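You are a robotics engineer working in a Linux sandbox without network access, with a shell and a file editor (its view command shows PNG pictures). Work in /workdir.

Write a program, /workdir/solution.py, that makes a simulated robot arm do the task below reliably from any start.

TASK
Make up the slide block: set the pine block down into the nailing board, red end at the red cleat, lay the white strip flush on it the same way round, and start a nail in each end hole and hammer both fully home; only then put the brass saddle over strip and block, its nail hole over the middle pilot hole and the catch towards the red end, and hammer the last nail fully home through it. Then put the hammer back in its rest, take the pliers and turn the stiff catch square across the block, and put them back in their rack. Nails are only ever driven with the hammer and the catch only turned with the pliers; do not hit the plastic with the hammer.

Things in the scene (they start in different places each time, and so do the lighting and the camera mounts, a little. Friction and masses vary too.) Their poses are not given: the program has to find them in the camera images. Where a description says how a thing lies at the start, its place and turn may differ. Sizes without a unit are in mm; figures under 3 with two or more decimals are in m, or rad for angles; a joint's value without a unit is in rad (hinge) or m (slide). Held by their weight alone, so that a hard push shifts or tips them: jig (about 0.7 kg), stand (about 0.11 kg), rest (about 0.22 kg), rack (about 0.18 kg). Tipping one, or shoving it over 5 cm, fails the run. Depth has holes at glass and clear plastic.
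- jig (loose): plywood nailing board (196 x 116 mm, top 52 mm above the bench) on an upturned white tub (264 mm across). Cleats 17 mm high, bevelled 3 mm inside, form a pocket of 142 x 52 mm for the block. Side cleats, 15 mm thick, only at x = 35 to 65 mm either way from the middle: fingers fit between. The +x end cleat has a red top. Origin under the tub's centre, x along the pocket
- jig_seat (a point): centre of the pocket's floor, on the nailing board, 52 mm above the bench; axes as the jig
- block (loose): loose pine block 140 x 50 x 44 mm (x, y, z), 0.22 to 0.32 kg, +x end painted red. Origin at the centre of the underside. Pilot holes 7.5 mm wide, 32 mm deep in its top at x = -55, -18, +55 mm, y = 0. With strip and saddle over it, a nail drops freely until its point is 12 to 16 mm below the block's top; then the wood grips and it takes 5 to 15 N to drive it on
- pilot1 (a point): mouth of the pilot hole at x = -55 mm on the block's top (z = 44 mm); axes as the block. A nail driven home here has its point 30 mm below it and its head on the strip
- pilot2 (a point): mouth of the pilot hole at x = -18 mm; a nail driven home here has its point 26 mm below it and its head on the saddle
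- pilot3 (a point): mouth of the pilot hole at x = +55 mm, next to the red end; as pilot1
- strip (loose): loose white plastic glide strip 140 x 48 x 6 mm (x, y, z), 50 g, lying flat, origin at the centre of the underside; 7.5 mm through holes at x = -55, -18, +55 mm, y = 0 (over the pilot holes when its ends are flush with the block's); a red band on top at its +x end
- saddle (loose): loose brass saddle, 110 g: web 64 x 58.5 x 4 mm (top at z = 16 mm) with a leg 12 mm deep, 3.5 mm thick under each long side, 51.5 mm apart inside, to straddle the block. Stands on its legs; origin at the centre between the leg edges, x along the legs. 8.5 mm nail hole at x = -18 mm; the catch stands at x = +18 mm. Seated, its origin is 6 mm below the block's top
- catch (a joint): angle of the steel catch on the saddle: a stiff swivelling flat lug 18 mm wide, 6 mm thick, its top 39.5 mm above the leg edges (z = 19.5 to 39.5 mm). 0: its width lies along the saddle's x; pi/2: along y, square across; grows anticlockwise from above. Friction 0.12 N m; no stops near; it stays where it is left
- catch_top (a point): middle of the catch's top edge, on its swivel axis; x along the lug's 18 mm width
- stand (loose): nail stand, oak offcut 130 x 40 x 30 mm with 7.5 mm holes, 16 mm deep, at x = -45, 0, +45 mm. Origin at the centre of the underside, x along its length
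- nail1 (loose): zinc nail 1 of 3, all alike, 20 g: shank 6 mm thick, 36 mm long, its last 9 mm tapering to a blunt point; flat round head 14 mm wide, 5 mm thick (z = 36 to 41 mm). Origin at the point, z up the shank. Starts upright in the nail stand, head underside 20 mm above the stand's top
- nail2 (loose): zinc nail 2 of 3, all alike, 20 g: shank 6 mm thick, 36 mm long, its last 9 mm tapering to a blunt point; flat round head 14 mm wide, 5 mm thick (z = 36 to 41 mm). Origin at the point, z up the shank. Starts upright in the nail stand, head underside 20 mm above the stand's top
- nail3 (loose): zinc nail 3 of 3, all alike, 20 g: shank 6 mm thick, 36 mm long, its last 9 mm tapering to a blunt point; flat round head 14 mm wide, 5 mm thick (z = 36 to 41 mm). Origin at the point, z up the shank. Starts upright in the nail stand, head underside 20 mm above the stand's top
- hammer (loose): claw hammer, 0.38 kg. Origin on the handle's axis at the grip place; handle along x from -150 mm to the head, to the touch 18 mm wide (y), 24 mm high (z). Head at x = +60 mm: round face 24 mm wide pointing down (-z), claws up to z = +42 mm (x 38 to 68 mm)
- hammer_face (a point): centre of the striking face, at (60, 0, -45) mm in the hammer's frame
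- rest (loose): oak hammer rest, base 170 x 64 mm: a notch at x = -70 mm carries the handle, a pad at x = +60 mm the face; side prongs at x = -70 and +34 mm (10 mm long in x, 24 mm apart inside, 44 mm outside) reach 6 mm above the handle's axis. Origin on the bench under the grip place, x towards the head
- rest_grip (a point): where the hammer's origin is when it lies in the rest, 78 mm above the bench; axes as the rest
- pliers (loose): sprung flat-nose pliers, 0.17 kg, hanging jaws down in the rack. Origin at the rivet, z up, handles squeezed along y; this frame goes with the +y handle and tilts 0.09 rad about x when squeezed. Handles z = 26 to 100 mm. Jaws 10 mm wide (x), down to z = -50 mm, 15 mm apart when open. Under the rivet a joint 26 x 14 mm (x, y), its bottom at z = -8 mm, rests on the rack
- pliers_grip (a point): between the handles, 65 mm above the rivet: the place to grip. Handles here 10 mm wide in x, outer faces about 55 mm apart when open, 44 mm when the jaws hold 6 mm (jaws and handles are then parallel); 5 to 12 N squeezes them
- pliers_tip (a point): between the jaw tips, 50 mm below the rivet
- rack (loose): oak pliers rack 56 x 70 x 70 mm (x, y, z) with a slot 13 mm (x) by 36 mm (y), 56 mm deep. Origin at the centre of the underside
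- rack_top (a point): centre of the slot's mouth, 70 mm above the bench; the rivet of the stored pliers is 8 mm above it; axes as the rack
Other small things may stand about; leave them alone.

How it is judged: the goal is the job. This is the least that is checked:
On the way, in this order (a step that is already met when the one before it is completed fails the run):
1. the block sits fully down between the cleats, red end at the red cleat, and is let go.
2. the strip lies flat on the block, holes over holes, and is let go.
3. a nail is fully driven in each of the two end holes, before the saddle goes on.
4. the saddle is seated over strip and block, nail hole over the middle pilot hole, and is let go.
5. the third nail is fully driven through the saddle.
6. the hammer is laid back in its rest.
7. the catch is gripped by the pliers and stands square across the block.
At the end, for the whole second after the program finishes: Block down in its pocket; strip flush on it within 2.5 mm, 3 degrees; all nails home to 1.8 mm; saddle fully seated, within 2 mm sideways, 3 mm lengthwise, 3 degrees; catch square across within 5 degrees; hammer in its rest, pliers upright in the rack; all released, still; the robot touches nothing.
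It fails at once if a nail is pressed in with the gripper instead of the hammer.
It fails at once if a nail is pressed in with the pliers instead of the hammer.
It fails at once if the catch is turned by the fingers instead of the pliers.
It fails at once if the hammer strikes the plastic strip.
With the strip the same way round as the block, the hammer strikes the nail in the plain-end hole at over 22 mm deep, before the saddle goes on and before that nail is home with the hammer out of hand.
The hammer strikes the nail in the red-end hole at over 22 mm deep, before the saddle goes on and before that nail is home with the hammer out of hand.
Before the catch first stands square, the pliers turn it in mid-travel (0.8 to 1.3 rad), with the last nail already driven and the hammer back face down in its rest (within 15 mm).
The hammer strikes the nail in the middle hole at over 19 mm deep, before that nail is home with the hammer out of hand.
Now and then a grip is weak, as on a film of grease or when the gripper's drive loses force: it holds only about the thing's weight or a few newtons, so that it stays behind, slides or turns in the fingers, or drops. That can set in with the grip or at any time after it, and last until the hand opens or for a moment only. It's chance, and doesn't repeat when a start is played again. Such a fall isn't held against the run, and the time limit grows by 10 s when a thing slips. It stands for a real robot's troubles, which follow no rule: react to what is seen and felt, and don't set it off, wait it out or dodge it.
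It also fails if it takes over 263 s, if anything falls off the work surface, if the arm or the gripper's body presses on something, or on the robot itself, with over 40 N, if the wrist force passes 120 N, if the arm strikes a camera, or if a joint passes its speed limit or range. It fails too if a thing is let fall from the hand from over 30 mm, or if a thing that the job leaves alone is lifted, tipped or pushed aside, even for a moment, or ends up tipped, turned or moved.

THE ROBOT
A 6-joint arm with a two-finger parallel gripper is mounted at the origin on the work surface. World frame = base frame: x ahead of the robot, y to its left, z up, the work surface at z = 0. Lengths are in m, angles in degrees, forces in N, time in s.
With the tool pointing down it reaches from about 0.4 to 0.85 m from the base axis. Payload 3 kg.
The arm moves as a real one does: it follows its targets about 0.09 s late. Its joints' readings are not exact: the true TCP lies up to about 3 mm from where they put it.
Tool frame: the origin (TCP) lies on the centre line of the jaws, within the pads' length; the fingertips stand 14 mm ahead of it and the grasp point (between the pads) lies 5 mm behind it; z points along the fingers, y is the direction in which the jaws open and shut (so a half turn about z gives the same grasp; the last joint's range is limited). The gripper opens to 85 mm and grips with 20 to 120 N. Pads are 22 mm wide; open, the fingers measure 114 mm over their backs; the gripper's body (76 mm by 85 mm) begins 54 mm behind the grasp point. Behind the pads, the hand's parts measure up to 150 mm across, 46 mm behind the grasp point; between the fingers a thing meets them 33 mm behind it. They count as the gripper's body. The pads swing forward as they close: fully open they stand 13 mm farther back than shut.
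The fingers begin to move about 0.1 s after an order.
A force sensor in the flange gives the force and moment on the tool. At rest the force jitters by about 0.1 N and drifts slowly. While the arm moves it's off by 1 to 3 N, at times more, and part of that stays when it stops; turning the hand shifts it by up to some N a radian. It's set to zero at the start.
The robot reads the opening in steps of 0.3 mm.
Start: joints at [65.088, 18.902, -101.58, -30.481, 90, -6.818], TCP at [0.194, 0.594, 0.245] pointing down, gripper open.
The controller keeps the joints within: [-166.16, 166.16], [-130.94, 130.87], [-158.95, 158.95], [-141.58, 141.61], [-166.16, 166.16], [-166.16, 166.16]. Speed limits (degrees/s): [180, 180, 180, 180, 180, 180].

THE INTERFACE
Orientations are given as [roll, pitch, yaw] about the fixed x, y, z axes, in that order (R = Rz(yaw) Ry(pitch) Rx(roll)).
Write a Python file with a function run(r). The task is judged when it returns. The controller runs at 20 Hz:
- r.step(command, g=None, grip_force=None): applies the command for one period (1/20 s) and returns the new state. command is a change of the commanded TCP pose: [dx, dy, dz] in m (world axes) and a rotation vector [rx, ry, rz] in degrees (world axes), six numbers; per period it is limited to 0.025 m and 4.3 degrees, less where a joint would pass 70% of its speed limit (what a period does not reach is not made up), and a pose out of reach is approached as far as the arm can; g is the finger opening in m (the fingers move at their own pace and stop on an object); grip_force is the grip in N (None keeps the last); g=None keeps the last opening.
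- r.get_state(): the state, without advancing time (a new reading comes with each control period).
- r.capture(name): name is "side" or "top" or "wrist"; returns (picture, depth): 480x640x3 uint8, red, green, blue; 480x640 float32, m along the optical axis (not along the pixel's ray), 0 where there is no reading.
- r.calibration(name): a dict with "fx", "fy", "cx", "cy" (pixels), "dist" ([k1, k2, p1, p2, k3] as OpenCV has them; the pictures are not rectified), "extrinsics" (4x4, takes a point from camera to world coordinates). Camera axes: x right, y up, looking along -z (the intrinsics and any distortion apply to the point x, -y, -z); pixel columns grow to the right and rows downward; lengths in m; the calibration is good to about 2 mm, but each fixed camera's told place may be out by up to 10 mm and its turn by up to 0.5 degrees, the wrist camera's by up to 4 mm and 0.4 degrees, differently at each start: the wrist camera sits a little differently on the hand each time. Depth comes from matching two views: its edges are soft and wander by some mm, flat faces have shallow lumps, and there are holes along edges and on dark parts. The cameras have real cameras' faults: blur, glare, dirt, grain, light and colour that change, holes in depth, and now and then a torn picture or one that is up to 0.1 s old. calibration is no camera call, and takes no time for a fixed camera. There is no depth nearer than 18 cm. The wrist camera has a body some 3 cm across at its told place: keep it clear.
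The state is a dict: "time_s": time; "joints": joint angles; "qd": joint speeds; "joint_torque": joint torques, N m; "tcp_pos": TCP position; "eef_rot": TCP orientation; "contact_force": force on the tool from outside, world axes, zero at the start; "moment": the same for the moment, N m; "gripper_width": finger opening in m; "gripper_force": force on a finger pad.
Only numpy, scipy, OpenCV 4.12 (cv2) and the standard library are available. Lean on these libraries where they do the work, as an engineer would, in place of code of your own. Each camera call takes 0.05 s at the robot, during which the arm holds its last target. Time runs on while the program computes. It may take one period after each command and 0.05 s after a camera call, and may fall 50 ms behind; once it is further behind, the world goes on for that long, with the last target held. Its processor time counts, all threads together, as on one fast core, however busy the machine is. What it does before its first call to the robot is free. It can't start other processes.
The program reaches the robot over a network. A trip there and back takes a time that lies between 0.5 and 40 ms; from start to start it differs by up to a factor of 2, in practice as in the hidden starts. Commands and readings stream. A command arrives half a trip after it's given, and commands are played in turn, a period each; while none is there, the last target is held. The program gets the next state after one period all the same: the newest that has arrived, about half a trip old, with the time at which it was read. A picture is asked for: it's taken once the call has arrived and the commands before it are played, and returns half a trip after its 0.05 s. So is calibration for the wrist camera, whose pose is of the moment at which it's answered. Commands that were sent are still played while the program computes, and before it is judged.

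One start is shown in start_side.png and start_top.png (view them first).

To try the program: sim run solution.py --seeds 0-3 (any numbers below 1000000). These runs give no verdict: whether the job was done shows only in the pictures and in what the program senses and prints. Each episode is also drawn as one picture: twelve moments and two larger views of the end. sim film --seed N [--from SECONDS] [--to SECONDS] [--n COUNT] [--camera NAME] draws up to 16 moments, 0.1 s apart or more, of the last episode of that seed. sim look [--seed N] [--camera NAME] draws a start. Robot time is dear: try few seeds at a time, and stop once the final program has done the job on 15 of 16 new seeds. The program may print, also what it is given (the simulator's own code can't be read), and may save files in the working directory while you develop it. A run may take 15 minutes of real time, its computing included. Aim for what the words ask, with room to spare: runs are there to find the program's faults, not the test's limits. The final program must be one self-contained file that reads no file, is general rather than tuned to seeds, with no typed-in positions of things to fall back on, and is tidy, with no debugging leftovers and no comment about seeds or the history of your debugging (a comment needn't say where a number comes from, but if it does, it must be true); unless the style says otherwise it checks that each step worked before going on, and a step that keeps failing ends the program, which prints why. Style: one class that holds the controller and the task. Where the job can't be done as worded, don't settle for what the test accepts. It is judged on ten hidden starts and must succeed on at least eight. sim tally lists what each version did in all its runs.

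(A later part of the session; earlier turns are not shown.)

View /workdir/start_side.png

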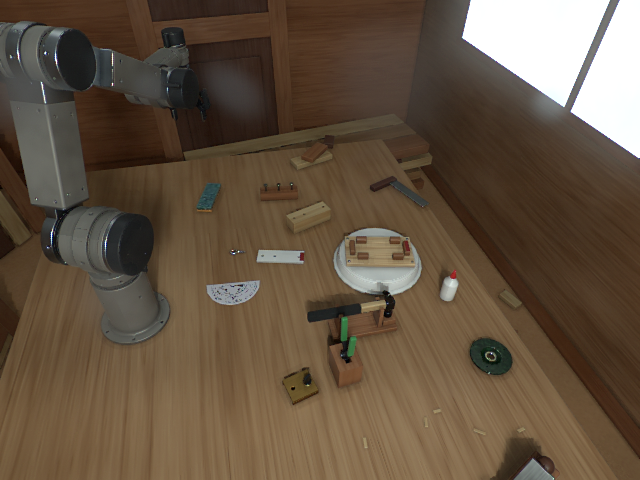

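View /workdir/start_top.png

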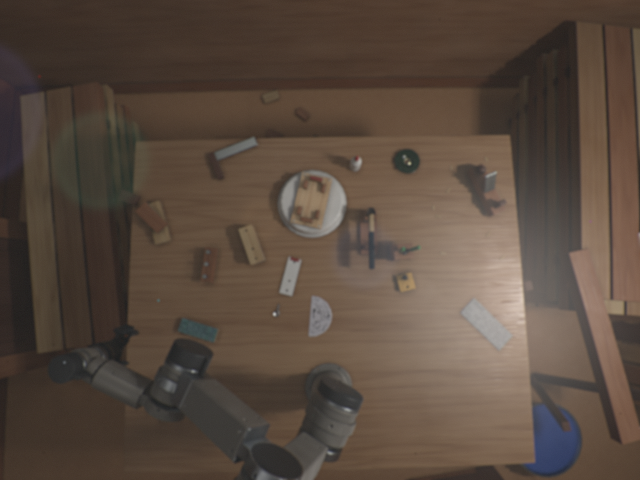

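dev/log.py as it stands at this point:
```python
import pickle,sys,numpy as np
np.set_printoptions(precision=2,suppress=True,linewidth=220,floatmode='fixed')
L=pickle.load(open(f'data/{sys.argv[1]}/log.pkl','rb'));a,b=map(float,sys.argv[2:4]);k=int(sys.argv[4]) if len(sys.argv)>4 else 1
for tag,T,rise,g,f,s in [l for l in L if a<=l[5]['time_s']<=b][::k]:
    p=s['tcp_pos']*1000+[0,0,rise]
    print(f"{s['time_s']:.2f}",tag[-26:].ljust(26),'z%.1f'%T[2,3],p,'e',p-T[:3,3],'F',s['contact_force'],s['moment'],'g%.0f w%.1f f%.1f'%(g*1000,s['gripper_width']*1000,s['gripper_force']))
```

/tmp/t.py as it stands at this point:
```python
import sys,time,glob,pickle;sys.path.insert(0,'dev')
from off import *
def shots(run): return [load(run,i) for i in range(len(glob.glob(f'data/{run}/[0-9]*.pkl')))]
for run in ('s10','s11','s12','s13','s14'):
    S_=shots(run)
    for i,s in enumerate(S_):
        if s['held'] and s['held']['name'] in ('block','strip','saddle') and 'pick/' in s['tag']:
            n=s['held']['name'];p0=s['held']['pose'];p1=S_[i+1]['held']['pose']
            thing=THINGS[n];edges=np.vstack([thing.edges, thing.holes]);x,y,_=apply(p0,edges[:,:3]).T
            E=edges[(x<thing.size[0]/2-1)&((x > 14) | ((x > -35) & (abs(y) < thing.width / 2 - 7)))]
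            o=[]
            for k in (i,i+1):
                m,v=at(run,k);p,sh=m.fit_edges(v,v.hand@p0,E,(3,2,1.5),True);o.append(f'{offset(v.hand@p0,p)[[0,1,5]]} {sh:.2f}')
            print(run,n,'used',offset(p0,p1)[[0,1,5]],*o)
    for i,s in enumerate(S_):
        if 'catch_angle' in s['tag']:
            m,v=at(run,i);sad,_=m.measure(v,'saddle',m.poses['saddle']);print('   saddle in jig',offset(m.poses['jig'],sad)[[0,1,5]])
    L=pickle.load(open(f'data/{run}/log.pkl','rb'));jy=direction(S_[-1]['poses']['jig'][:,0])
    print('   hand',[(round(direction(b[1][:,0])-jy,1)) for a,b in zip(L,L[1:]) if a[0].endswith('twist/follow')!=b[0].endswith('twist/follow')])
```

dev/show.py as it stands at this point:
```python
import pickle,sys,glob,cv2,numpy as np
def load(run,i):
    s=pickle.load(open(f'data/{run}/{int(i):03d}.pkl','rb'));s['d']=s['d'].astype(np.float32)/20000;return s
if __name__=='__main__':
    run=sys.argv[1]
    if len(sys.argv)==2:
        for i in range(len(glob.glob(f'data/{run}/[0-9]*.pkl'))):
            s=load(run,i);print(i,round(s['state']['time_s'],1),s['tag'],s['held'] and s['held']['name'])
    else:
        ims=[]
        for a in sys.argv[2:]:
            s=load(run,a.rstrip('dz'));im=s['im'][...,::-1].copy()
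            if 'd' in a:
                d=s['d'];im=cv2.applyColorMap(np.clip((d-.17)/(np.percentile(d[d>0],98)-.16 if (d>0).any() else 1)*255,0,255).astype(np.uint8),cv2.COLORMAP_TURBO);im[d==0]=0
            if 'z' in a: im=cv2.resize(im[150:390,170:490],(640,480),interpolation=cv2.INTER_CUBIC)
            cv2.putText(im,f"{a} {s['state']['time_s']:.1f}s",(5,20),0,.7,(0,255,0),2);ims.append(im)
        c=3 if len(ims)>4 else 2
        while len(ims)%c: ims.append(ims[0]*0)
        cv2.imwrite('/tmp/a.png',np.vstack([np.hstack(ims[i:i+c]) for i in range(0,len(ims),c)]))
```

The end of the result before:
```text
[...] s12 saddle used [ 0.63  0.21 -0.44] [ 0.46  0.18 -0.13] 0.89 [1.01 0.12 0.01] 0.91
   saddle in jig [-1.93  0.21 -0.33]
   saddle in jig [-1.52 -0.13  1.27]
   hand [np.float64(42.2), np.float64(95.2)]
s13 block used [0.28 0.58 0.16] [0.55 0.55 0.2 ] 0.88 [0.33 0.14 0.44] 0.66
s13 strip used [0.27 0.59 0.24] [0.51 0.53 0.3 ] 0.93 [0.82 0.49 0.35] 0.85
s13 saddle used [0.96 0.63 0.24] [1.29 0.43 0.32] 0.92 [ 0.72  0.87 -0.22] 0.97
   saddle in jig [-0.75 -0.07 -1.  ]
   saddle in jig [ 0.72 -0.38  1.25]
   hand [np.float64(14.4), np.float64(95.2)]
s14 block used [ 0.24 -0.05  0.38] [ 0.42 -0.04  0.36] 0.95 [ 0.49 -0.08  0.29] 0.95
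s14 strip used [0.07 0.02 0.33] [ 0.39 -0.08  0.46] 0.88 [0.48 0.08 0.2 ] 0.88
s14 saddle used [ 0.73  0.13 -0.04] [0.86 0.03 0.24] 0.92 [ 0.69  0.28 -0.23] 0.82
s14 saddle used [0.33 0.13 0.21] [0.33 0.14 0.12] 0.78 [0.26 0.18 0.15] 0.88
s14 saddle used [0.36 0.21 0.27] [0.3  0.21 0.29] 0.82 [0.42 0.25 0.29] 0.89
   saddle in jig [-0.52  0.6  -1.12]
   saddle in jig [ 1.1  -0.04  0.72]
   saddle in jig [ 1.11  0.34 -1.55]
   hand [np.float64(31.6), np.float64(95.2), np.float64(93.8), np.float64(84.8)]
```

```bash
cd /workdir && python3 dev/log.py s11 151.2 153.5 2 | cut -c1-200;  python3 dev/log.py s14 169.3 171.6 2 | cut -c1-200; python3 dev/log.py s14 164.6 165.9 1 | cut -c1-200
```

```text
151.22 empt/turn_catch/twist/feel z234.2 [473.55  19.65 234.22] e [-0.07 -0.07 -0.03] F [-1.83  1.61 -0.65] [-0.00 -0.03  0.02] g54 w54.1 f4.6
151.32 t/turn_catch/twist/fingers z234.2 [473.59  19.64 234.12] e [-0.03 -0.08 -0.13] F [-1.84  1.99 -0.20] [ 0.00 -0.03  0.02] g21 w54.1 f4.6
151.43 t/turn_catch/twist/fingers z234.2 [473.61  19.64 234.12] e [-0.02 -0.08 -0.13] F [-1.98  1.92 -0.71] [-0.04 -0.05  0.02] g21 w47.0 f6.4
151.53 t/turn_catch/twist/fingers z234.2 [474.18  19.67 234.78] e [ 0.56 -0.05  0.54] F [-6.22  0.97 15.28] [-0.14  1.20  0.13] g21 w40.8 f48.8
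151.62 pt/turn_catch/twist/follow z234.9 [474.19  19.70 234.81] e [ 0.57 -0.03 -0.13] F [-6.55  1.14 15.70] [-0.15  1.18  0.12] g21 w40.8 f48.8
151.72 pt/turn_catch/twist/follow z234.9 [473.82  19.64 234.95] e [ 0.20 -0.12  0.01] F [-1.52 -1.57  6.39] [-0.63 -0.22  0.05] g21 w40.5 f51.2
151.82 pt/turn_catch/twist/follow z234.9 [473.77  19.61 234.96] e [ 0.17 -0.19  0.01] F [-1.49  2.25  4.95] [ 0.18 -0.06 -0.02] g21 w40.5 f51.0
151.93 pt/turn_catch/twist/follow z234.9 [473.81  19.78 235.00] e [ 0.23 -0.08  0.05] F [-2.15  1.48  5.46] [ 0.05 -0.11 -0.12] g21 w40.5 f51.0
152.03 pt/turn_catch/twist/follow z234.9 [473.80  19.78 234.98] e [ 0.24 -0.14  0.03] F [-1.21  2.04  5.78] [ 0.18 -0.00 -0.11] g21 w40.5 f51.0
152.12 pt/turn_catch/twist/follow z234.9 [473.80  19.78 234.97] e [ 0.28 -0.20  0.03] F [-2.17  2.64  5.76] [ 0.30  0.09 -0.12] g21 w40.5 f51.0
152.22 pt/turn_catch/twist/follow z234.9 [473.80  19.78 234.97] e [ 0.33 -0.26  0.02] F [-2.42  2.46  5.56] [ 0.42  0.23 -0.13] g21 w40.5 f51.0
152.32 pt/turn_catch/twist/follow z234.9 [473.81  20.11 235.01] e [0.40 0.02 0.06] F [-1.46 -0.57  4.96] [-0.28 -0.04 -0.12] g21 w40.5 f50.9
152.43 pt/turn_catch/twist/follow z234.9 [473.53  20.16 234.72] e [ 0.18  0.01 -0.23] F [ 1.26 -2.02 27.68] [-0.63 -0.64 -0.13] g21 w40.5 f54.0
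152.53 pt/turn_catch/twist/follow z234.9 [473.52  20.15 234.72] e [ 0.23 -0.03 -0.23] F [ 0.27 -1.30 29.83] [-0.40 -0.43 -0.10] g21 w40.5 f54.1
152.62 pt/turn_catch/twist/follow z234.9 [473.57  20.16 234.75] e [ 0.33 -0.05 -0.19] F [ 0.37 -0.86 24.99] [-0.22 -0.07 -0.14] g21 w40.5 f53.6
152.72 pt/turn_catch/twist/follow z234.9 [473.59  20.18 234.81] e [ 0.40 -0.05 -0.14] F [-1.41 -0.48 20.67] [-0.10  0.31 -0.13] g21 w40.5 f53.1
152.82 pt/turn_catch/twist/follow z234.9 [473.61  20.18 234.81] e [ 0.46 -0.05 -0.13] F [-2.22 -0.28 22.15] [-0.08  0.50 -0.12] g21 w40.5 f53.2
152.93 pt/turn_catch/twist/follow z234.9 [473.54  20.16 234.72] e [ 0.41 -0.07 -0.22] F [-0.95 -0.53 27.69] [-0.17  0.34 -0.13] g21 w40.5 f53.8
153.03 >/attempt/turn_catch/twist z234.9 [473.51  20.17 234.69] e [ 0.38 -0.07 -0.26] F [-0.71 -0.54 30.55] [-0.19  0.27 -0.11] g21 w40.5 f54.3
153.12 >/attempt/turn_catch/twist z234.9 [473.52  20.17 234.71] e [ 0.39 -0.06 -0.24] F [-1.33 -0.08 30.67] [-0.20  0.31 -0.11] g21 w40.5 f54.3
153.22 >/attempt/turn_catch/twist z234.9 [473.49  20.15 234.67] e [ 0.36 -0.09 -0.27] F [-1.10 -0.24 30.47] [-0.18  0.32 -0.11] g21 w40.5 f54.3
153.32 t/turn_catch/twist/fingers z234.9 [473.49  20.17 234.68] e [ 0.36 -0.07 -0.27] F [-1.27 -0.46 30.63] [-0.18  0.32 -0.13] g54 w40.5 f54.3
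153.43 t/turn_catch/twist/fingers z234.9 [473.46  20.18 234.63] e [ 0.32 -0.06 -0.31] F [ 0.12 -0.43 21.89] [-0.22  0.07 -0.11] g54 w41.0 f44.2
169.31 t/turn_catch/twist/fingers z234.2 [716.12  -2.18 234.09] e [-0.07  0.19 -0.10] F [ 0.00 -0.15 -1.77] [-0.00 -0.01 -0.01] g21 w54.1 f4.6
169.41 t/turn_catch/twist/fingers z234.2 [716.10  -2.20 234.03] e [-0.09  0.17 -0.16] F [ 0.39 -0.05 -2.00] [ 0.00 -0.05  0.02] g21 w44.5 f7.2
169.51 t/turn_catch/twist/fingers z234.2 [716.57  -2.20 234.65] e [0.39 0.17 0.46] F [-3.63  1.69 13.12] [ 0.36  1.03 -0.04] g21 w40.8 f49.2
169.61 pt/turn_catch/twist/follow z234.9 [716.56  -2.19 234.62] e [ 0.39  0.15 -0.26] F [-3.75  1.81 13.25] [ 0.37  1.02 -0.05] g21 w40.8 f49.3
169.71 pt/turn_catch/twist/follow z234.9 [716.45  -2.23 234.82] e [ 0.32  0.08 -0.07] F [0.43 0.13 5.24] [ 0.00 -0.16 -0.05] g21 w40.5 f51.0
169.81 pt/turn_catch/twist/follow z234.9 [716.40  -2.17 234.78] e [ 0.34  0.08 -0.11] F [-0.94  1.76  7.42] [ 0.32  0.11 -0.13] g21 w40.5 f51.3
169.91 pt/turn_catch/twist/follow z234.9 [716.40  -2.19 234.80] e [ 0.43 -0.01 -0.08] F [-1.49  2.13  7.96] [ 0.47  0.34 -0.15] g21 w40.5 f51.4
170.01 pt/turn_catch/twist/follow z234.9 [716.23  -2.18 234.57] e [ 0.38 -0.06 -0.32] F [-0.78  1.24 22.94] [ 0.31  0.02 -0.14] g21 w40.5 f53.2
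170.11 pt/turn_catch/twist/follow z234.9 [716.23  -2.13 234.59] e [ 0.50 -0.07 -0.29] F [-2.25  2.08 23.52] [ 0.48  0.47 -0.14] g21 w40.5 f53.4
170.21 pt/turn_catch/twist/follow z234.9 [716.21  -2.18 234.55] e [ 0.62 -0.16 -0.34] F [-3.65  1.69 24.15] [ 0.56  0.88 -0.13] g21 w40.5 f53.4
170.31 pt/turn_catch/twist/follow z234.9 [716.20  -2.18 234.55] e [ 0.76 -0.18 -0.34] F [-5.83  2.95 25.13] [ 0.54  1.36 -0.14] g21 w40.5 f53.5
170.41 pt/turn_catch/twist/follow z234.9 [716.20  -2.14 234.52] e [ 0.89 -0.15 -0.37] F [-6.94  1.81 25.88] [ 0.49  1.81 -0.13] g21 w40.5 f53.6
170.51 pt/turn_catch/twist/follow z234.9 [716.18  -2.15 234.51] e [ 0.99 -0.15 -0.37] F [-7.25  1.83 25.82] [ 0.33  2.21 -0.13] g21 w40.5 f53.7
170.61 pt/turn_catch/twist/follow z234.9 [716.18  -2.19 234.51] e [ 1.09 -0.18 -0.38] F [-7.74  1.80 25.56] [ 0.15  2.50 -0.13] g21 w40.5 f53.7
170.71 pt/turn_catch/twist/follow z234.9 [716.19  -2.22 234.55] e [ 1.17 -0.19 -0.33] F [-8.68  0.22 26.12] [-0.04  2.73 -0.13] g21 w40.5 f53.7
170.81 pt/turn_catch/twist/follow z234.9 [716.17  -2.22 234.54] e [ 1.19 -0.18 -0.35] F [-9.55 -1.20 26.87] [-0.20  2.88 -0.13] g21 w40.5 f53.8
170.91 >/attempt/turn_catch/twist z234.9 [716.18  -2.26 234.53] e [ 1.21 -0.22 -0.36] F [-9.46 -0.75 26.66] [-0.30  2.94 -0.13] g21 w40.5 f53.8
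171.01 >/attempt/turn_catch/twist z234.9 [716.17  -2.22 234.50] e [ 1.20 -0.17 -0.39] F [-9.46 -0.74 26.49] [-0.32  2.95 -0.12] g21 w40.5 f53.8
171.11 >/attempt/turn_catch/twist z234.9 [716.16  -2.23 234.50] e [ 1.19 -0.19 -0.38] F [-9.52 -0.83 26.34] [-0.32  2.95 -0.10] g21 w40.5 f53.8
171.21 t/turn_catch/twist/fingers z234.9 [716.16  -2.25 234.50] e [ 1.19 -0.20 -0.39] F [-9.52 -1.04 26.49] [-0.30  2.95 -0.15] g54 w40.5 f53.8
171.31 t/turn_catch/twist/fingers z234.9 [716.05  -2.14 234.19] e [ 1.07 -0.10 -0.70] F [-0.77  0.84  0.66] [ 0.27  0.46 -0.07] g54 w43.0 f17.3
171.41 t/turn_catch/twist/fingers z234.9 [715.39  -2.10 233.22] e [ 0.42 -0.06 -1.67] F [ 0.65  0.48 -2.00] [ 0.02 -0.02 -0.01] g54 w53.9 f4.6
171.51 tch/twist/lift/move/follow z235.9 [715.22  -2.08 232.96] e [ 0.24 -0.04 -2.98] F [ 0.52  0.27 -2.27] [0.02 0.00 0.01] g54 w54.1 f4.6
164.62 empt/turn_catch/grasp/feel z148.6 [ 588.55 -383.87  148.57] e [-0.00  0.21 -0.08] F [-0.86  0.91 -0.60] [-0.01 -0.02  0.02] g75 w75.0 f0.0
164.68 t/turn_catch/grasp/fingers z148.6 [ 588.55 -383.92  148.56] e [-0.00  0.16 -0.08] F [-0.69  0.97 -0.39] [-0.03 -0.02  0.02] g21 w75.0 f0.0
164.72 t/turn_catch/grasp/fingers z148.6 [ 588.56 -383.92  148.57] e [ 0.01  0.16 -0.08] F [-0.76  1.10 -0.58] [-0.01 -0.02 -0.00] g21 w75.0 f0.0
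164.78 t/turn_catch/grasp/fingers z148.6 [ 588.58 -383.94  148.60] e [ 0.03  0.14 -0.04] F [-0.33  0.93 -0.65] [-0.02 -0.03  0.02] g21 w72.7 f0.0
164.82 t/turn_catch/grasp/fingers z148.6 [ 588.60 -383.89  148.55] e [ 0.04  0.19 -0.09] F [-0.92  0.74 -0.72] [-0.01 -0.03  0.00] g21 w65.8 f0.0
164.88 t/turn_catch/grasp/fingers z148.6 [ 588.63 -383.99  148.72] e [0.08 0.09 0.08] F [-0.67  1.10  6.49] [ 0.03 -0.01  0.01] g21 w58.4 f5.0
164.93 t/turn_catch/grasp/fingers z148.6 [ 588.63 -383.95  148.68] e [0.08 0.13 0.03] F [-0.30  1.28  7.74] [0.05 0.01 0.01] g21 w51.0 f6.6
164.97 t/turn_catch/grasp/fingers z148.6 [ 588.82 -384.17  149.00] e [ 0.27 -0.09  0.36] F [-1.32 -1.24 13.69] [-0.64  0.16 -0.00] g21 w43.3 f11.6
165.03 t/turn_catch/grasp/fingers z148.6 [ 589.30 -384.45  149.66] e [ 0.74 -0.37  1.02] F [-0.06  3.05 28.54] [ 0.33  0.17 -0.02] g21 w35.9 f20.9
165.07 t/turn_catch/grasp/fingers z148.6 [ 589.43 -384.56  149.84] e [ 0.88 -0.48  1.20] F [-0.23  2.97 25.57] [ 0.47  0.14 -0.03] g21 w34.5 f38.7
165.12 t/turn_catch/grasp/fingers z148.6 [ 589.42 -384.57  149.82] e [ 0.87 -0.49  1.18] F [-0.24  3.02 25.86] [ 0.44  0.12 -0.02] g21 w34.5 f38.7
165.18 urn_catch/lift/move/follow z149.6 [ 589.43 -384.61  149.87] e [ 0.88 -0.53  0.28] F [-0.34  3.07 26.08] [ 0.42  0.14 -0.01] g21 w34.5 f38.7
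165.22 urn_catch/lift/move/follow z152.2 [ 589.39 -384.55  149.86] e [ 0.84 -0.47 -2.33] F [ 0.28  2.03 22.52] [ 0.31  0.07 -0.01] g21 w34.5 f38.3
165.28 urn_catch/lift/move/follow z156.1 [ 589.04 -384.33  150.48] e [ 0.49 -0.25 -5.66] F [-0.05 -1.69  3.11] [-0.58 -0.05  0.02] g21 w34.2 f39.5
165.32 urn_catch/lift/move/follow z161.1 [ 588.40 -383.86  151.20] e [-0.15  0.22 -9.88] F [-0.14  0.39 -2.53] [-0.02 -0.07 -0.01] g21 w34.2 f39.8
165.38 urn_catch/lift/move/follow z166.7 [ 587.89 -383.47  153.45] e [ -0.67   0.61 -13.24] F [-0.30  1.09 -4.37] [-0.02 -0.11  0.02] g21 w34.2 f39.9
165.43 urn_catch/lift/move/follow z172.6 [ 587.92 -383.52  158.12] e [ -0.64   0.56 -14.52] F [-0.83  0.77 -3.56] [-0.01 -0.11 -0.01] g21 w34.2 f39.9
165.47 urn_catch/lift/move/follow z178.6 [ 588.21 -383.72  164.28] e [ -0.35   0.36 -14.31] F [-1.76  0.91 -2.74] [-0.02 -0.07  0.02] g21 w34.2 f39.9
165.53 urn_catch/lift/move/follow z184.2 [ 588.46 -383.90  170.88] e [ -0.09   0.17 -13.32] F [-1.22  1.31 -3.50] [-0.02 -0.03  0.01] g21 w34.2 f39.9
165.57 urn_catch/lift/move/follow z189.1 [ 588.62 -384.03  177.40] e [  0.07   0.05 -11.74] F [-0.76  1.58 -1.97] [-0.03 -0.03  0.01] g21 w34.2 f39.9
165.62 urn_catch/lift/move/follow z193.1 [ 588.67 -384.17  183.43] e [ 0.12 -0.09 -9.66] F [-0.62  0.40 -1.74] [-0.02 -0.02  0.02] g21 w34.2 f39.9
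165.68 urn_catch/lift/move/follow z195.7 [ 588.77 -384.17  188.74] e [ 0.22 -0.10 -6.96] F [-0.49  0.48 -1.64] [-0.01 -0.02  0.03] g21 w34.2 f39.9
165.72 urn_catch/lift/move/follow z196.6 [ 588.80 -384.17  192.93] e [ 0.25 -0.09 -3.72] F [-1.12  1.04 -1.93] [-0.02 -0.02 -0.01] g21 w34.2 f39.9
165.78 wing_over/lift/move/follow z198.9 [ 588.80 -384.20  195.79] e [ 0.25 -0.12 -3.10] F [-0.33  0.39 -1.55] [-0.04 -0.03  0.01] g21 w34.2 f39.9
165.82 wing_over/lift/move/follow z204.9 [ 588.71 -384.13  197.40] e [ 0.15 -0.05 -7.52] F [-0.29  0.60 -2.83] [-0.03 -0.03  0.01] g21 w34.2 f39.9
165.88 wing_over/lift/move/follow z213.6 [ 588.49 -383.97  199.65] e [ -0.06   0.11 -14.00] F [-0.22  1.30 -3.46] [-0.02 -0.02  0.01] g21 w34.2 f39.9
```

```bash
cd /workdir && cat > /tmp/t.py <<'E'
import pickle,numpy as np
np.set_printoptions(precision=3,suppress=True,linewidth=200)
for run in ('s10','s11','s12','s13','s14'):
    L=pickle.load(open(f'data/{run}/log.pkl','rb'))
    for i,(a,b) in enumerate(zip(L,L[1:])):
        if a[0].endswith('take_hammer/grasp/feel') and b[0].endswith('fingers'):
            z=np.mean([np.r_[l[5]['contact_force'],l[5]['moment']] for l in L[i-1:i+3]],0)
            j=next(k for k in range(i,i+60) if L[k][0].endswith('take_hammer'))
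            h=np.mean([np.r_[l[5]['contact_force'],l[5]['moment']] for l in L[j+1:j+4]],0)
            d=h-z;R=a[1][:3,:3];f,mm=R.T@d[:3],R.T@d[3:]
            print(run,f,mm,'comx~',(mm[1]+0.2*f[0]*0)/3.73*1000)
E
python3 /tmp/t.py; sim film --seed 11 --from 99 --to 121 --n 16 --camera side | tail -1
```

```text
s10 [ 0.008 -0.34  -4.521] [0.037 0.113 0.006] comx~ 30.28059589847708
s10 [ 0.121  0.281 -4.57 ] [ 0.046  0.105 -0.013] comx~ 28.193801348365934
s11 [-0.178  0.606 -4.493] [-0.008  0.142  0.011] comx~ 38.057510565111805
s11 [-0.46   1.395 -1.423] [0.264 0.016 0.061] comx~ 4.303656168528701
s11 [ 0.281 -0.151 -4.08 ] [-0.004  0.128 -0.002] comx~ 34.29542454686492
s12 [ 0.049  1.038 -0.866] [0.298 0.037 0.046] comx~ 10.042396351771771
s12 [ 0.035  0.138 -4.316] [-0.07   0.15   0.005] comx~ 40.19706114442395
s12 [ 1.202  0.582 -3.783] [-0.054  0.187 -0.027] comx~ 50.04699347769119
s13 [ 0.105  0.587 -4.252] [-0.003  0.105 -0.008] comx~ 28.041379054924633
s13 [ 0.102  0.588 -3.773] [-0.011  0.1   -0.015] comx~ 26.896089249811933
s13 [-0.842  0.051 -3.67 ] [-0.001  0.119 -0.006] comx~ 31.933693779313995
s14 [-0.405  0.073 -4.43 ] [-0.032  0.121  0.008] comx~ 32.53676651309064
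s14 [ 0.012 -0.41  -3.883] [-0.023  0.128 -0.004] comx~ 34.216214110579884
s14 [-0.181  0.066 -3.822] [-0.022  0.109  0.004] comx~ 29.343974085702506
picture: /workdir/pics/part_2_11.png
```

View /workdir/pics/part_2_11.png

```bash
cd /workdir && python3 dev/log.py s11 99.8 101.6 1 | cut -c1-200; python3 dev/log.py s14 142.6 144.9 2 | cut -c1-200;  python3 dev/show.py s11 | sed -n 46,60p
```

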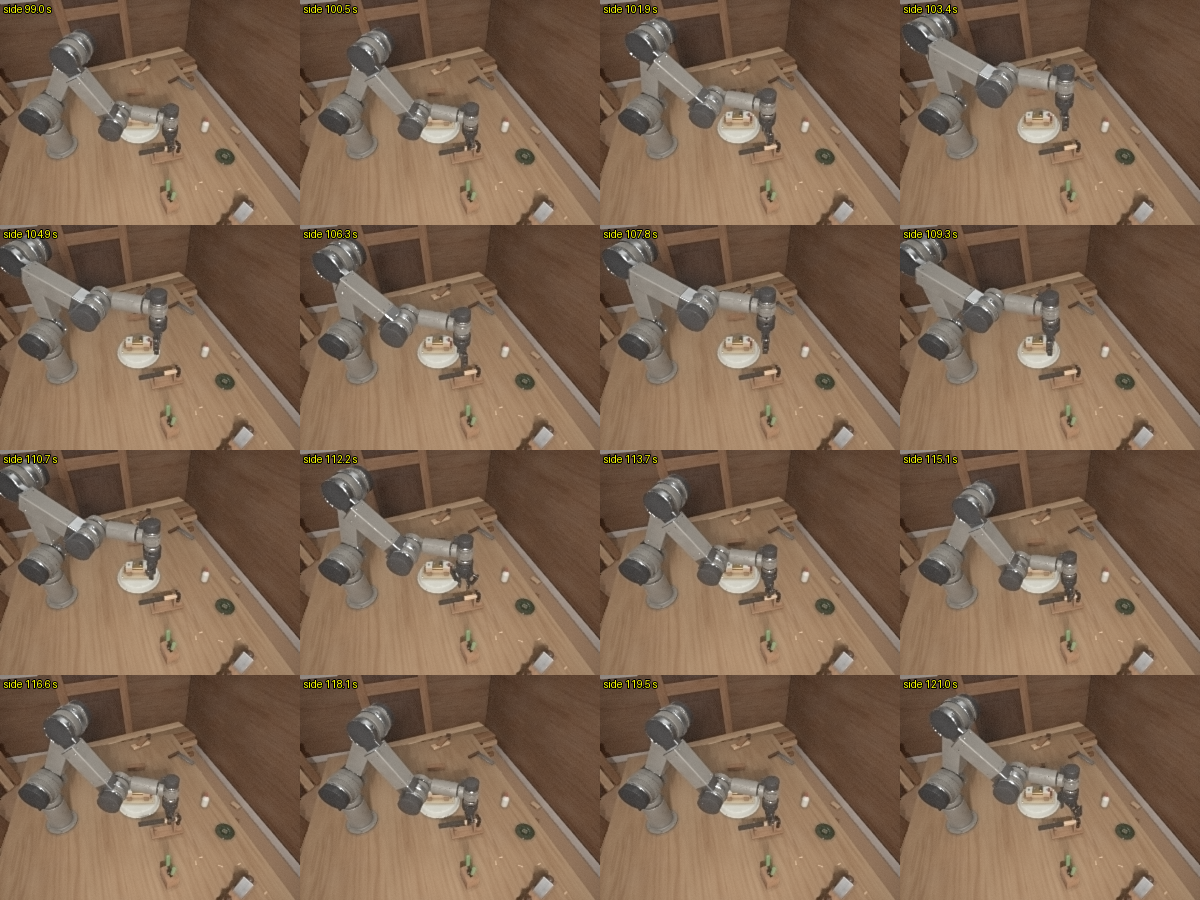

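```text
99.93 ke_hammer/lift/move/follow z78.9 [ 555.70 -232.76   78.11] e [ 0.08  0.04 -0.78] F [-2.18  0.33  3.54] [-0.36 -0.04 -0.11] g4 w16.2 f107.6
99.98 ke_hammer/lift/move/follow z81.1 [ 555.32 -232.56   77.66] e [-0.30  0.24 -3.46] F [-1.46 -0.62  3.42] [-0.49 -0.15 -0.05] g4 w17.7 f23.7
100.03 ke_hammer/lift/move/follow z84.0 [ 554.82 -232.28   77.54] e [-0.80  0.52 -6.46] F [-1.91  0.77 -1.78] [-0.27 -0.03 -0.01] g4 w18.0 f10.8
100.08 ke_hammer/lift/move/follow z86.9 [ 554.68 -232.22   79.15] e [-0.94  0.58 -7.74] F [-2.39  0.68 -1.76] [-0.30 -0.00 -0.03] g4 w18.0 f9.5
100.13 ke_hammer/lift/move/follow z89.1 [ 554.64 -232.18   81.56] e [-0.98  0.62 -7.55] F [-3.03  0.45 -1.72] [-0.23  0.03 -0.03] g4 w18.0 f8.8
100.18 ke_hammer/lift/move/follow z90.0 [ 555.05 -232.38   84.71] e [-0.57  0.42 -5.29] F [-2.08  1.71 -0.32] [ 0.04 -0.01  0.03] g4 w18.0 f7.8
100.23 t/hammer_nails/take_hammer z90.0 [ 555.40 -232.57   87.56] e [-0.22  0.23 -2.44] F [-2.74  2.61 -0.61] [ 0.20 -0.01  0.06] g4 w18.0 f7.1
100.28 t/hammer_nails/take_hammer z90.0 [ 555.64 -232.70   89.41] e [ 0.02  0.09 -0.59] F [-2.60  2.85 -0.03] [ 0.24 -0.03  0.07] g4 w18.0 f6.7
100.33 t/hammer_nails/take_hammer z90.0 [ 555.77 -232.79   90.23] e [0.15 0.01 0.23] F [-2.70  2.96 -0.38] [ 0.26 -0.03  0.07] g4 w18.0 f6.8
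100.47 t_aside/return_hammer/feel z88.8 [ 555.77 -232.81   90.46] e [0.15 0.09 1.66] F [-2.33  3.13 -0.84] [ 0.27 -0.00  0.09] g4 w17.7 f9.2
100.53 t_aside/return_hammer/feel z87.6 [ 555.80 -232.82   90.54] e [0.18 0.17 2.94] F [-2.35  2.71 -0.41] [ 0.22 -0.01  0.09] g4 w17.4 f25.4
100.58 t_aside/return_hammer/feel z86.4 [ 555.91 -232.90   90.30] e [0.28 0.18 3.90] F [-15.14   7.61  28.51] [1.10 2.41 0.09] g4 w17.4 f29.1
100.62 t_aside/return_hammer/feel z90.6 [ 556.49 -233.36   90.30] e [ 0.87 -0.61 -0.29] F [-13.62   7.85  28.83] [1.32 2.23 0.10] g4 w17.4 f29.1
100.67 urn_hammer/release/fingers z90.6 [ 556.71 -233.56   90.33] e [ 1.09 -0.81 -0.26] F [-10.44   5.88  22.74] [0.80 1.63 0.13] g31 w17.4 f28.3
100.72 urn_hammer/release/fingers z90.6 [ 556.73 -232.67   91.18] e [1.11 0.08 0.59] F [-2.16  2.15 -2.85] [0.15 0.12 0.08] g31 w17.4 f25.0
100.78 urn_hammer/release/fingers z90.6 [ 556.57 -231.25   91.58] e [0.95 1.50 0.99] F [-1.94  3.44 -2.66] [0.22 0.06 0.06] g31 w18.0 f8.6
100.83 urn_hammer/release/fingers z90.6 [ 556.54 -231.21   91.78] e [0.92 1.54 1.19] F [-2.08  2.01  0.81] [ 0.00 -0.02  0.04] g31 w24.5 f0.0
100.88 urn_hammer/release/fingers z90.6 [ 556.55 -231.23   91.80] e [0.93 1.53 1.21] F [-2.06  1.67  0.49] [-0.00 -0.02  0.03] g31 w30.5 f0.0
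100.92 urn_hammer/release/fingers z90.6 [ 556.54 -231.20   91.77] e [0.92 1.55 1.18] F [-2.19  1.75  0.32] [-0.01 -0.01  0.02] g31 w31.1 f0.0
100.97 urn_hammer/release/fingers z90.6 [ 556.22 -231.92   91.76] e [0.61 0.83 1.17] F [-2.16  1.70  0.43] [-0.03 -0.01  0.05] g31 w31.1 f0.0
101.03 hammer/release/move/follow z91.9 [ 555.91 -232.71   91.76] e [ 0.29  0.04 -0.14] F [-2.58  1.39  0.35] [-0.03 -0.00  0.02] g31 w31.1 f0.0
101.08 hammer/release/move/follow z95.3 [ 555.86 -232.85   91.78] e [ 0.24 -0.10 -3.57] F [-2.43  2.18  0.41] [ 0.00 -0.03  0.02] g31 w31.1 f0.0
101.12 hammer/release/move/follow z100.2 [ 556.04 -232.94   92.59] e [ 0.42 -0.19 -7.62] F [-3.41  2.59 -1.16] [0.01 0.03 0.02] g31 w31.1 f0.0
101.17 hammer/release/move/follow z105.8 [ 556.42 -233.17   95.51] e [  0.80  -0.41 -10.29] F [-2.89  1.96 -0.06] [-0.02 -0.01  0.03] g31 w31.1 f0.0
101.22 hammer/release/move/follow z111.4 [ 556.31 -233.09   99.30] e [  0.69  -0.34 -12.08] F [-2.75  1.51 -0.03] [-0.01 -0.01  0.02] g31 w31.1 f0.0
101.28 hammer/release/move/follow z116.3 [ 556.22 -233.05  104.16] e [  0.60  -0.30 -12.09] F [-2.19  2.15 -1.02] [-0.02  0.01  0.01] g31 w31.1 f0.0
101.33 hammer/release/move/follow z119.7 [ 556.21 -233.03  109.51] e [  0.59  -0.28 -10.19] F [-2.06  2.18 -0.44] [-0.01 -0.01  0.03] g31 w31.1 f0.0
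101.38 hammer/release/move/follow z121.0 [ 556.15 -233.00  114.50] e [ 0.53 -0.25 -6.50] F [-2.89  1.70  0.37] [-0.01 -0.01  0.03] g31 w31.1 f0.0
101.42 wing_over/lift/move/follow z122.8 [ 556.17 -233.00  118.57] e [ 0.55 -0.25 -4.27] F [-2.60  1.98  0.76] [-0.01 -0.01  0.02] g85 w31.1 f0.0
101.47 wing_over/lift/move/follow z126.2 [ 556.15 -233.04  121.11] e [ 0.54 -0.28 -5.12] F [-1.88  1.99  0.16] [-0.01  0.02  0.03] g85 w31.1 f0.0
101.53 wing_over/lift/move/follow z128.1 [ 555.99 -232.92  122.91] e [ 0.37 -0.17 -5.16] F [-1.92  1.26  0.26] [-0.02 -0.00  0.02] g85 w31.6 f0.0
101.58 t/travel/swing_over/follow z130.2 [ 555.84 -232.85  125.25] e [ 1.10 -0.03 -4.98] F [-1.65  0.96 -0.01] [ 0.01 -0.01  0.02] g85 w38.2 f0.0
142.63 aside/return_hammer/settle z104.5 [ 432.18 -295.15  107.46] e [ 0.84 -0.80  2.96] F [-0.85  0.70 -4.87] [-0.01  0.12  0.01] g4 w15.7 f113.6
142.73 aside/return_hammer/settle z104.5 [ 431.89 -294.84  104.97] e [ 0.54 -0.49  0.48] F [-0.55  0.63 -4.02] [0.00 0.14 0.02] g4 w15.7 f113.6
142.83 aside/return_hammer/settle z104.5 [ 431.74 -294.70  104.82] e [ 0.40 -0.35  0.32] F [-0.49  0.60 -3.67] [-0.00  0.12  0.02] g4 w15.7 f113.6
142.93 t_aside/return_hammer/feel z103.0 [ 431.60 -294.56  104.67] e [ 0.25 -0.22  1.65] F [ 0.08  0.54 -3.32] [-0.02  0.08 -0.01] g4 w15.7 f113.6
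143.03 t_aside/return_hammer/feel z101.5 [ 431.50 -294.49  103.36] e [ 0.16 -0.14  1.82] F [-0.38  0.77 -3.54] [0.01 0.13 0.01] g4 w15.7 f113.6
143.13 t_aside/return_hammer/feel z100.1 [ 431.39 -294.39  101.71] e [ 0.04 -0.05  1.65] F [-0.31  0.83 -3.99] [-0.02  0.12  0.00] g4 w15.7 f113.6
143.23 t_aside/return_hammer/feel z98.6 [ 431.36 -294.36  100.18] e [ 0.02 -0.02  1.60] F [ 0.02  0.82 -3.66] [-0.02  0.13 -0.00] g4 w15.7 f113.6
143.33 t_aside/return_hammer/feel z97.1 [ 431.36 -294.35   98.71] e [0.01 0.00 1.61] F [-0.39  1.31 -3.51] [-0.01  0.12  0.01] g4 w15.7 f113.6
143.43 t_aside/return_hammer/feel z95.6 [ 431.31 -294.31   97.17] e [-0.03  0.03  1.54] F [-0.43  1.02 -3.49] [0.00 0.13 0.01] g4 w15.7 f113.6
143.53 t_aside/return_hammer/feel z94.1 [ 431.31 -294.34   95.72] e [-0.03  0.01  1.58] F [-0.39  0.39 -4.03] [-0.01  0.12  0.01] g4 w15.7 f113.6
143.63 t_aside/return_hammer/feel z92.7 [ 431.29 -294.33   94.21] e [-0.06  0.02  1.54] F [-0.61  0.32 -3.70] [-0.01  0.12  0.00] g4 w15.7 f113.6
143.73 t_aside/return_hammer/feel z91.2 [ 431.31 -294.34   92.76] e [-0.04  0.01  1.57] F [-1.05  0.66 -3.94] [0.01 0.11 0.01] g4 w15.7 f113.6
143.83 t_aside/return_hammer/feel z89.7 [ 431.28 -294.32   91.24] e [-0.06  0.03  1.53] F [-0.73  0.24 -3.90] [0.02 0.14 0.02] g4 w15.7 f113.6
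143.93 t_aside/return_hammer/feel z88.2 [ 431.33 -294.35   89.80] e [-0.02 -0.00  1.57] F [-1.62  1.13 -2.11] [0.02 0.23 0.03] g4 w15.7 f113.7
144.03 t_aside/return_hammer/feel z89.6 [ 431.72 -294.69   88.98] e [ 0.37 -0.34 -0.66] F [-6.23  2.91  9.30] [0.36 0.58 0.09] g4 w15.7 f115.3
144.13 pt/put_aside/return_hammer z89.6 [ 431.88 -294.83   89.82] e [ 0.54 -0.48  0.19] F [-0.50  0.36 -2.26] [-0.07  0.07 -0.01] g4 w15.7 f113.7
144.23 pt/put_aside/return_hammer z89.6 [ 431.37 -294.31   89.49] e [ 0.02  0.04 -0.15] F [ 0.01 -0.24 -0.39] [-0.26 -0.35 -0.05] g4 w15.7 f114.1
144.33 t_aside/return_hammer/feel z89.7 [ 431.25 -294.21   89.65] e [ 0.66  0.08 -0.10] F [-0.02  0.54 -1.71] [-0.11 -0.25  0.00] g4 w15.7 f114.1
144.43 t_aside/return_hammer/feel z88.2 [ 430.50 -294.65   89.50] e [ 1.40 -0.49  1.26] F [ 1.19  0.69 -0.59] [ 0.01 -0.49  0.04] g4 w15.7 f114.0
144.53 t_aside/return_hammer/feel z86.7 [ 429.48 -294.78   89.07] e [ 1.83 -0.74  2.38] F [2.69 1.15 2.81] [ 0.02 -0.89  0.03] g4 w15.7 f114.2
144.63 t_aside/return_hammer/feel z85.1 [ 428.65 -294.79   88.19] e [ 2.40 -0.88  3.09] F [5.09 2.03 9.44] [ 0.25 -1.99  0.10] g4 w15.7 f115.4
144.73 t_aside/return_hammer/feel z83.5 [ 428.25 -294.80   87.65] e [ 3.37 -1.00  4.17] F [ 4.73  2.78 16.11] [ 0.39 -2.11  0.14] g4 w15.7 f116.2
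144.83 t_aside/return_hammer/feel z82.7 [ 426.98 -294.66   86.24] e [ 2.77 -0.92  3.59] F [-0.56  1.49 17.36] [ 0.02 -1.07  0.00] g4 w15.7 f116.6
45 97.7 <genexpr>/attempt/hammer_nails/take_hammer/rest_hammer/hammer_rests/look_at/look None
46 99.8 <genexpr>/attempt/hammer_nails/take_hammer/check_grip/look hammer
47 100.3 <genexpr>/attempt/hammer_nails/take_hammer/check_grip/look hammer
48 102.5 <genexpr>/attempt/hammer_nails/take_hammer/rest_hammer/hammer_rests/look_at/look None
49 104.2 <genexpr>/attempt/hammer_nails/take_hammer/rest_hammer/search/look None
50 105.6 <genexpr>/attempt/hammer_nails/take_hammer/rest_hammer/search/look_at/look None
51 106.8 <genexpr>/attempt/hammer_nails/take_hammer/rest_hammer/hammer_rests/look_at/look None
52 108.2 <genexpr>/attempt/hammer_nails/take_hammer/rest_hammer/search/look None
53 109.6 <genexpr>/attempt/hammer_nails/take_hammer/rest_hammer/search/look_at/look None
54 124.0 <genexpr>/attempt/hammer_nails/take_hammer/rest_hammer/hammer_rests/look_at/look None
55 125.7 <genexpr>/attempt/hammer_nails/take_hammer/review/look_at/look None
56 127.4 <genexpr>/attempt/hammer_nails/take_hammer/hammer_rests/look_at/look None
57 129.6 <genexpr>/attempt/hammer_nails/take_hammer/check_grip/look hammer
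58 130.1 <genexpr>/attempt/hammer_nails/take_hammer/check_grip/look hammer
59 132.2 <genexpr>/attempt/hammer_nails/drive/check_grip/look hammer
```

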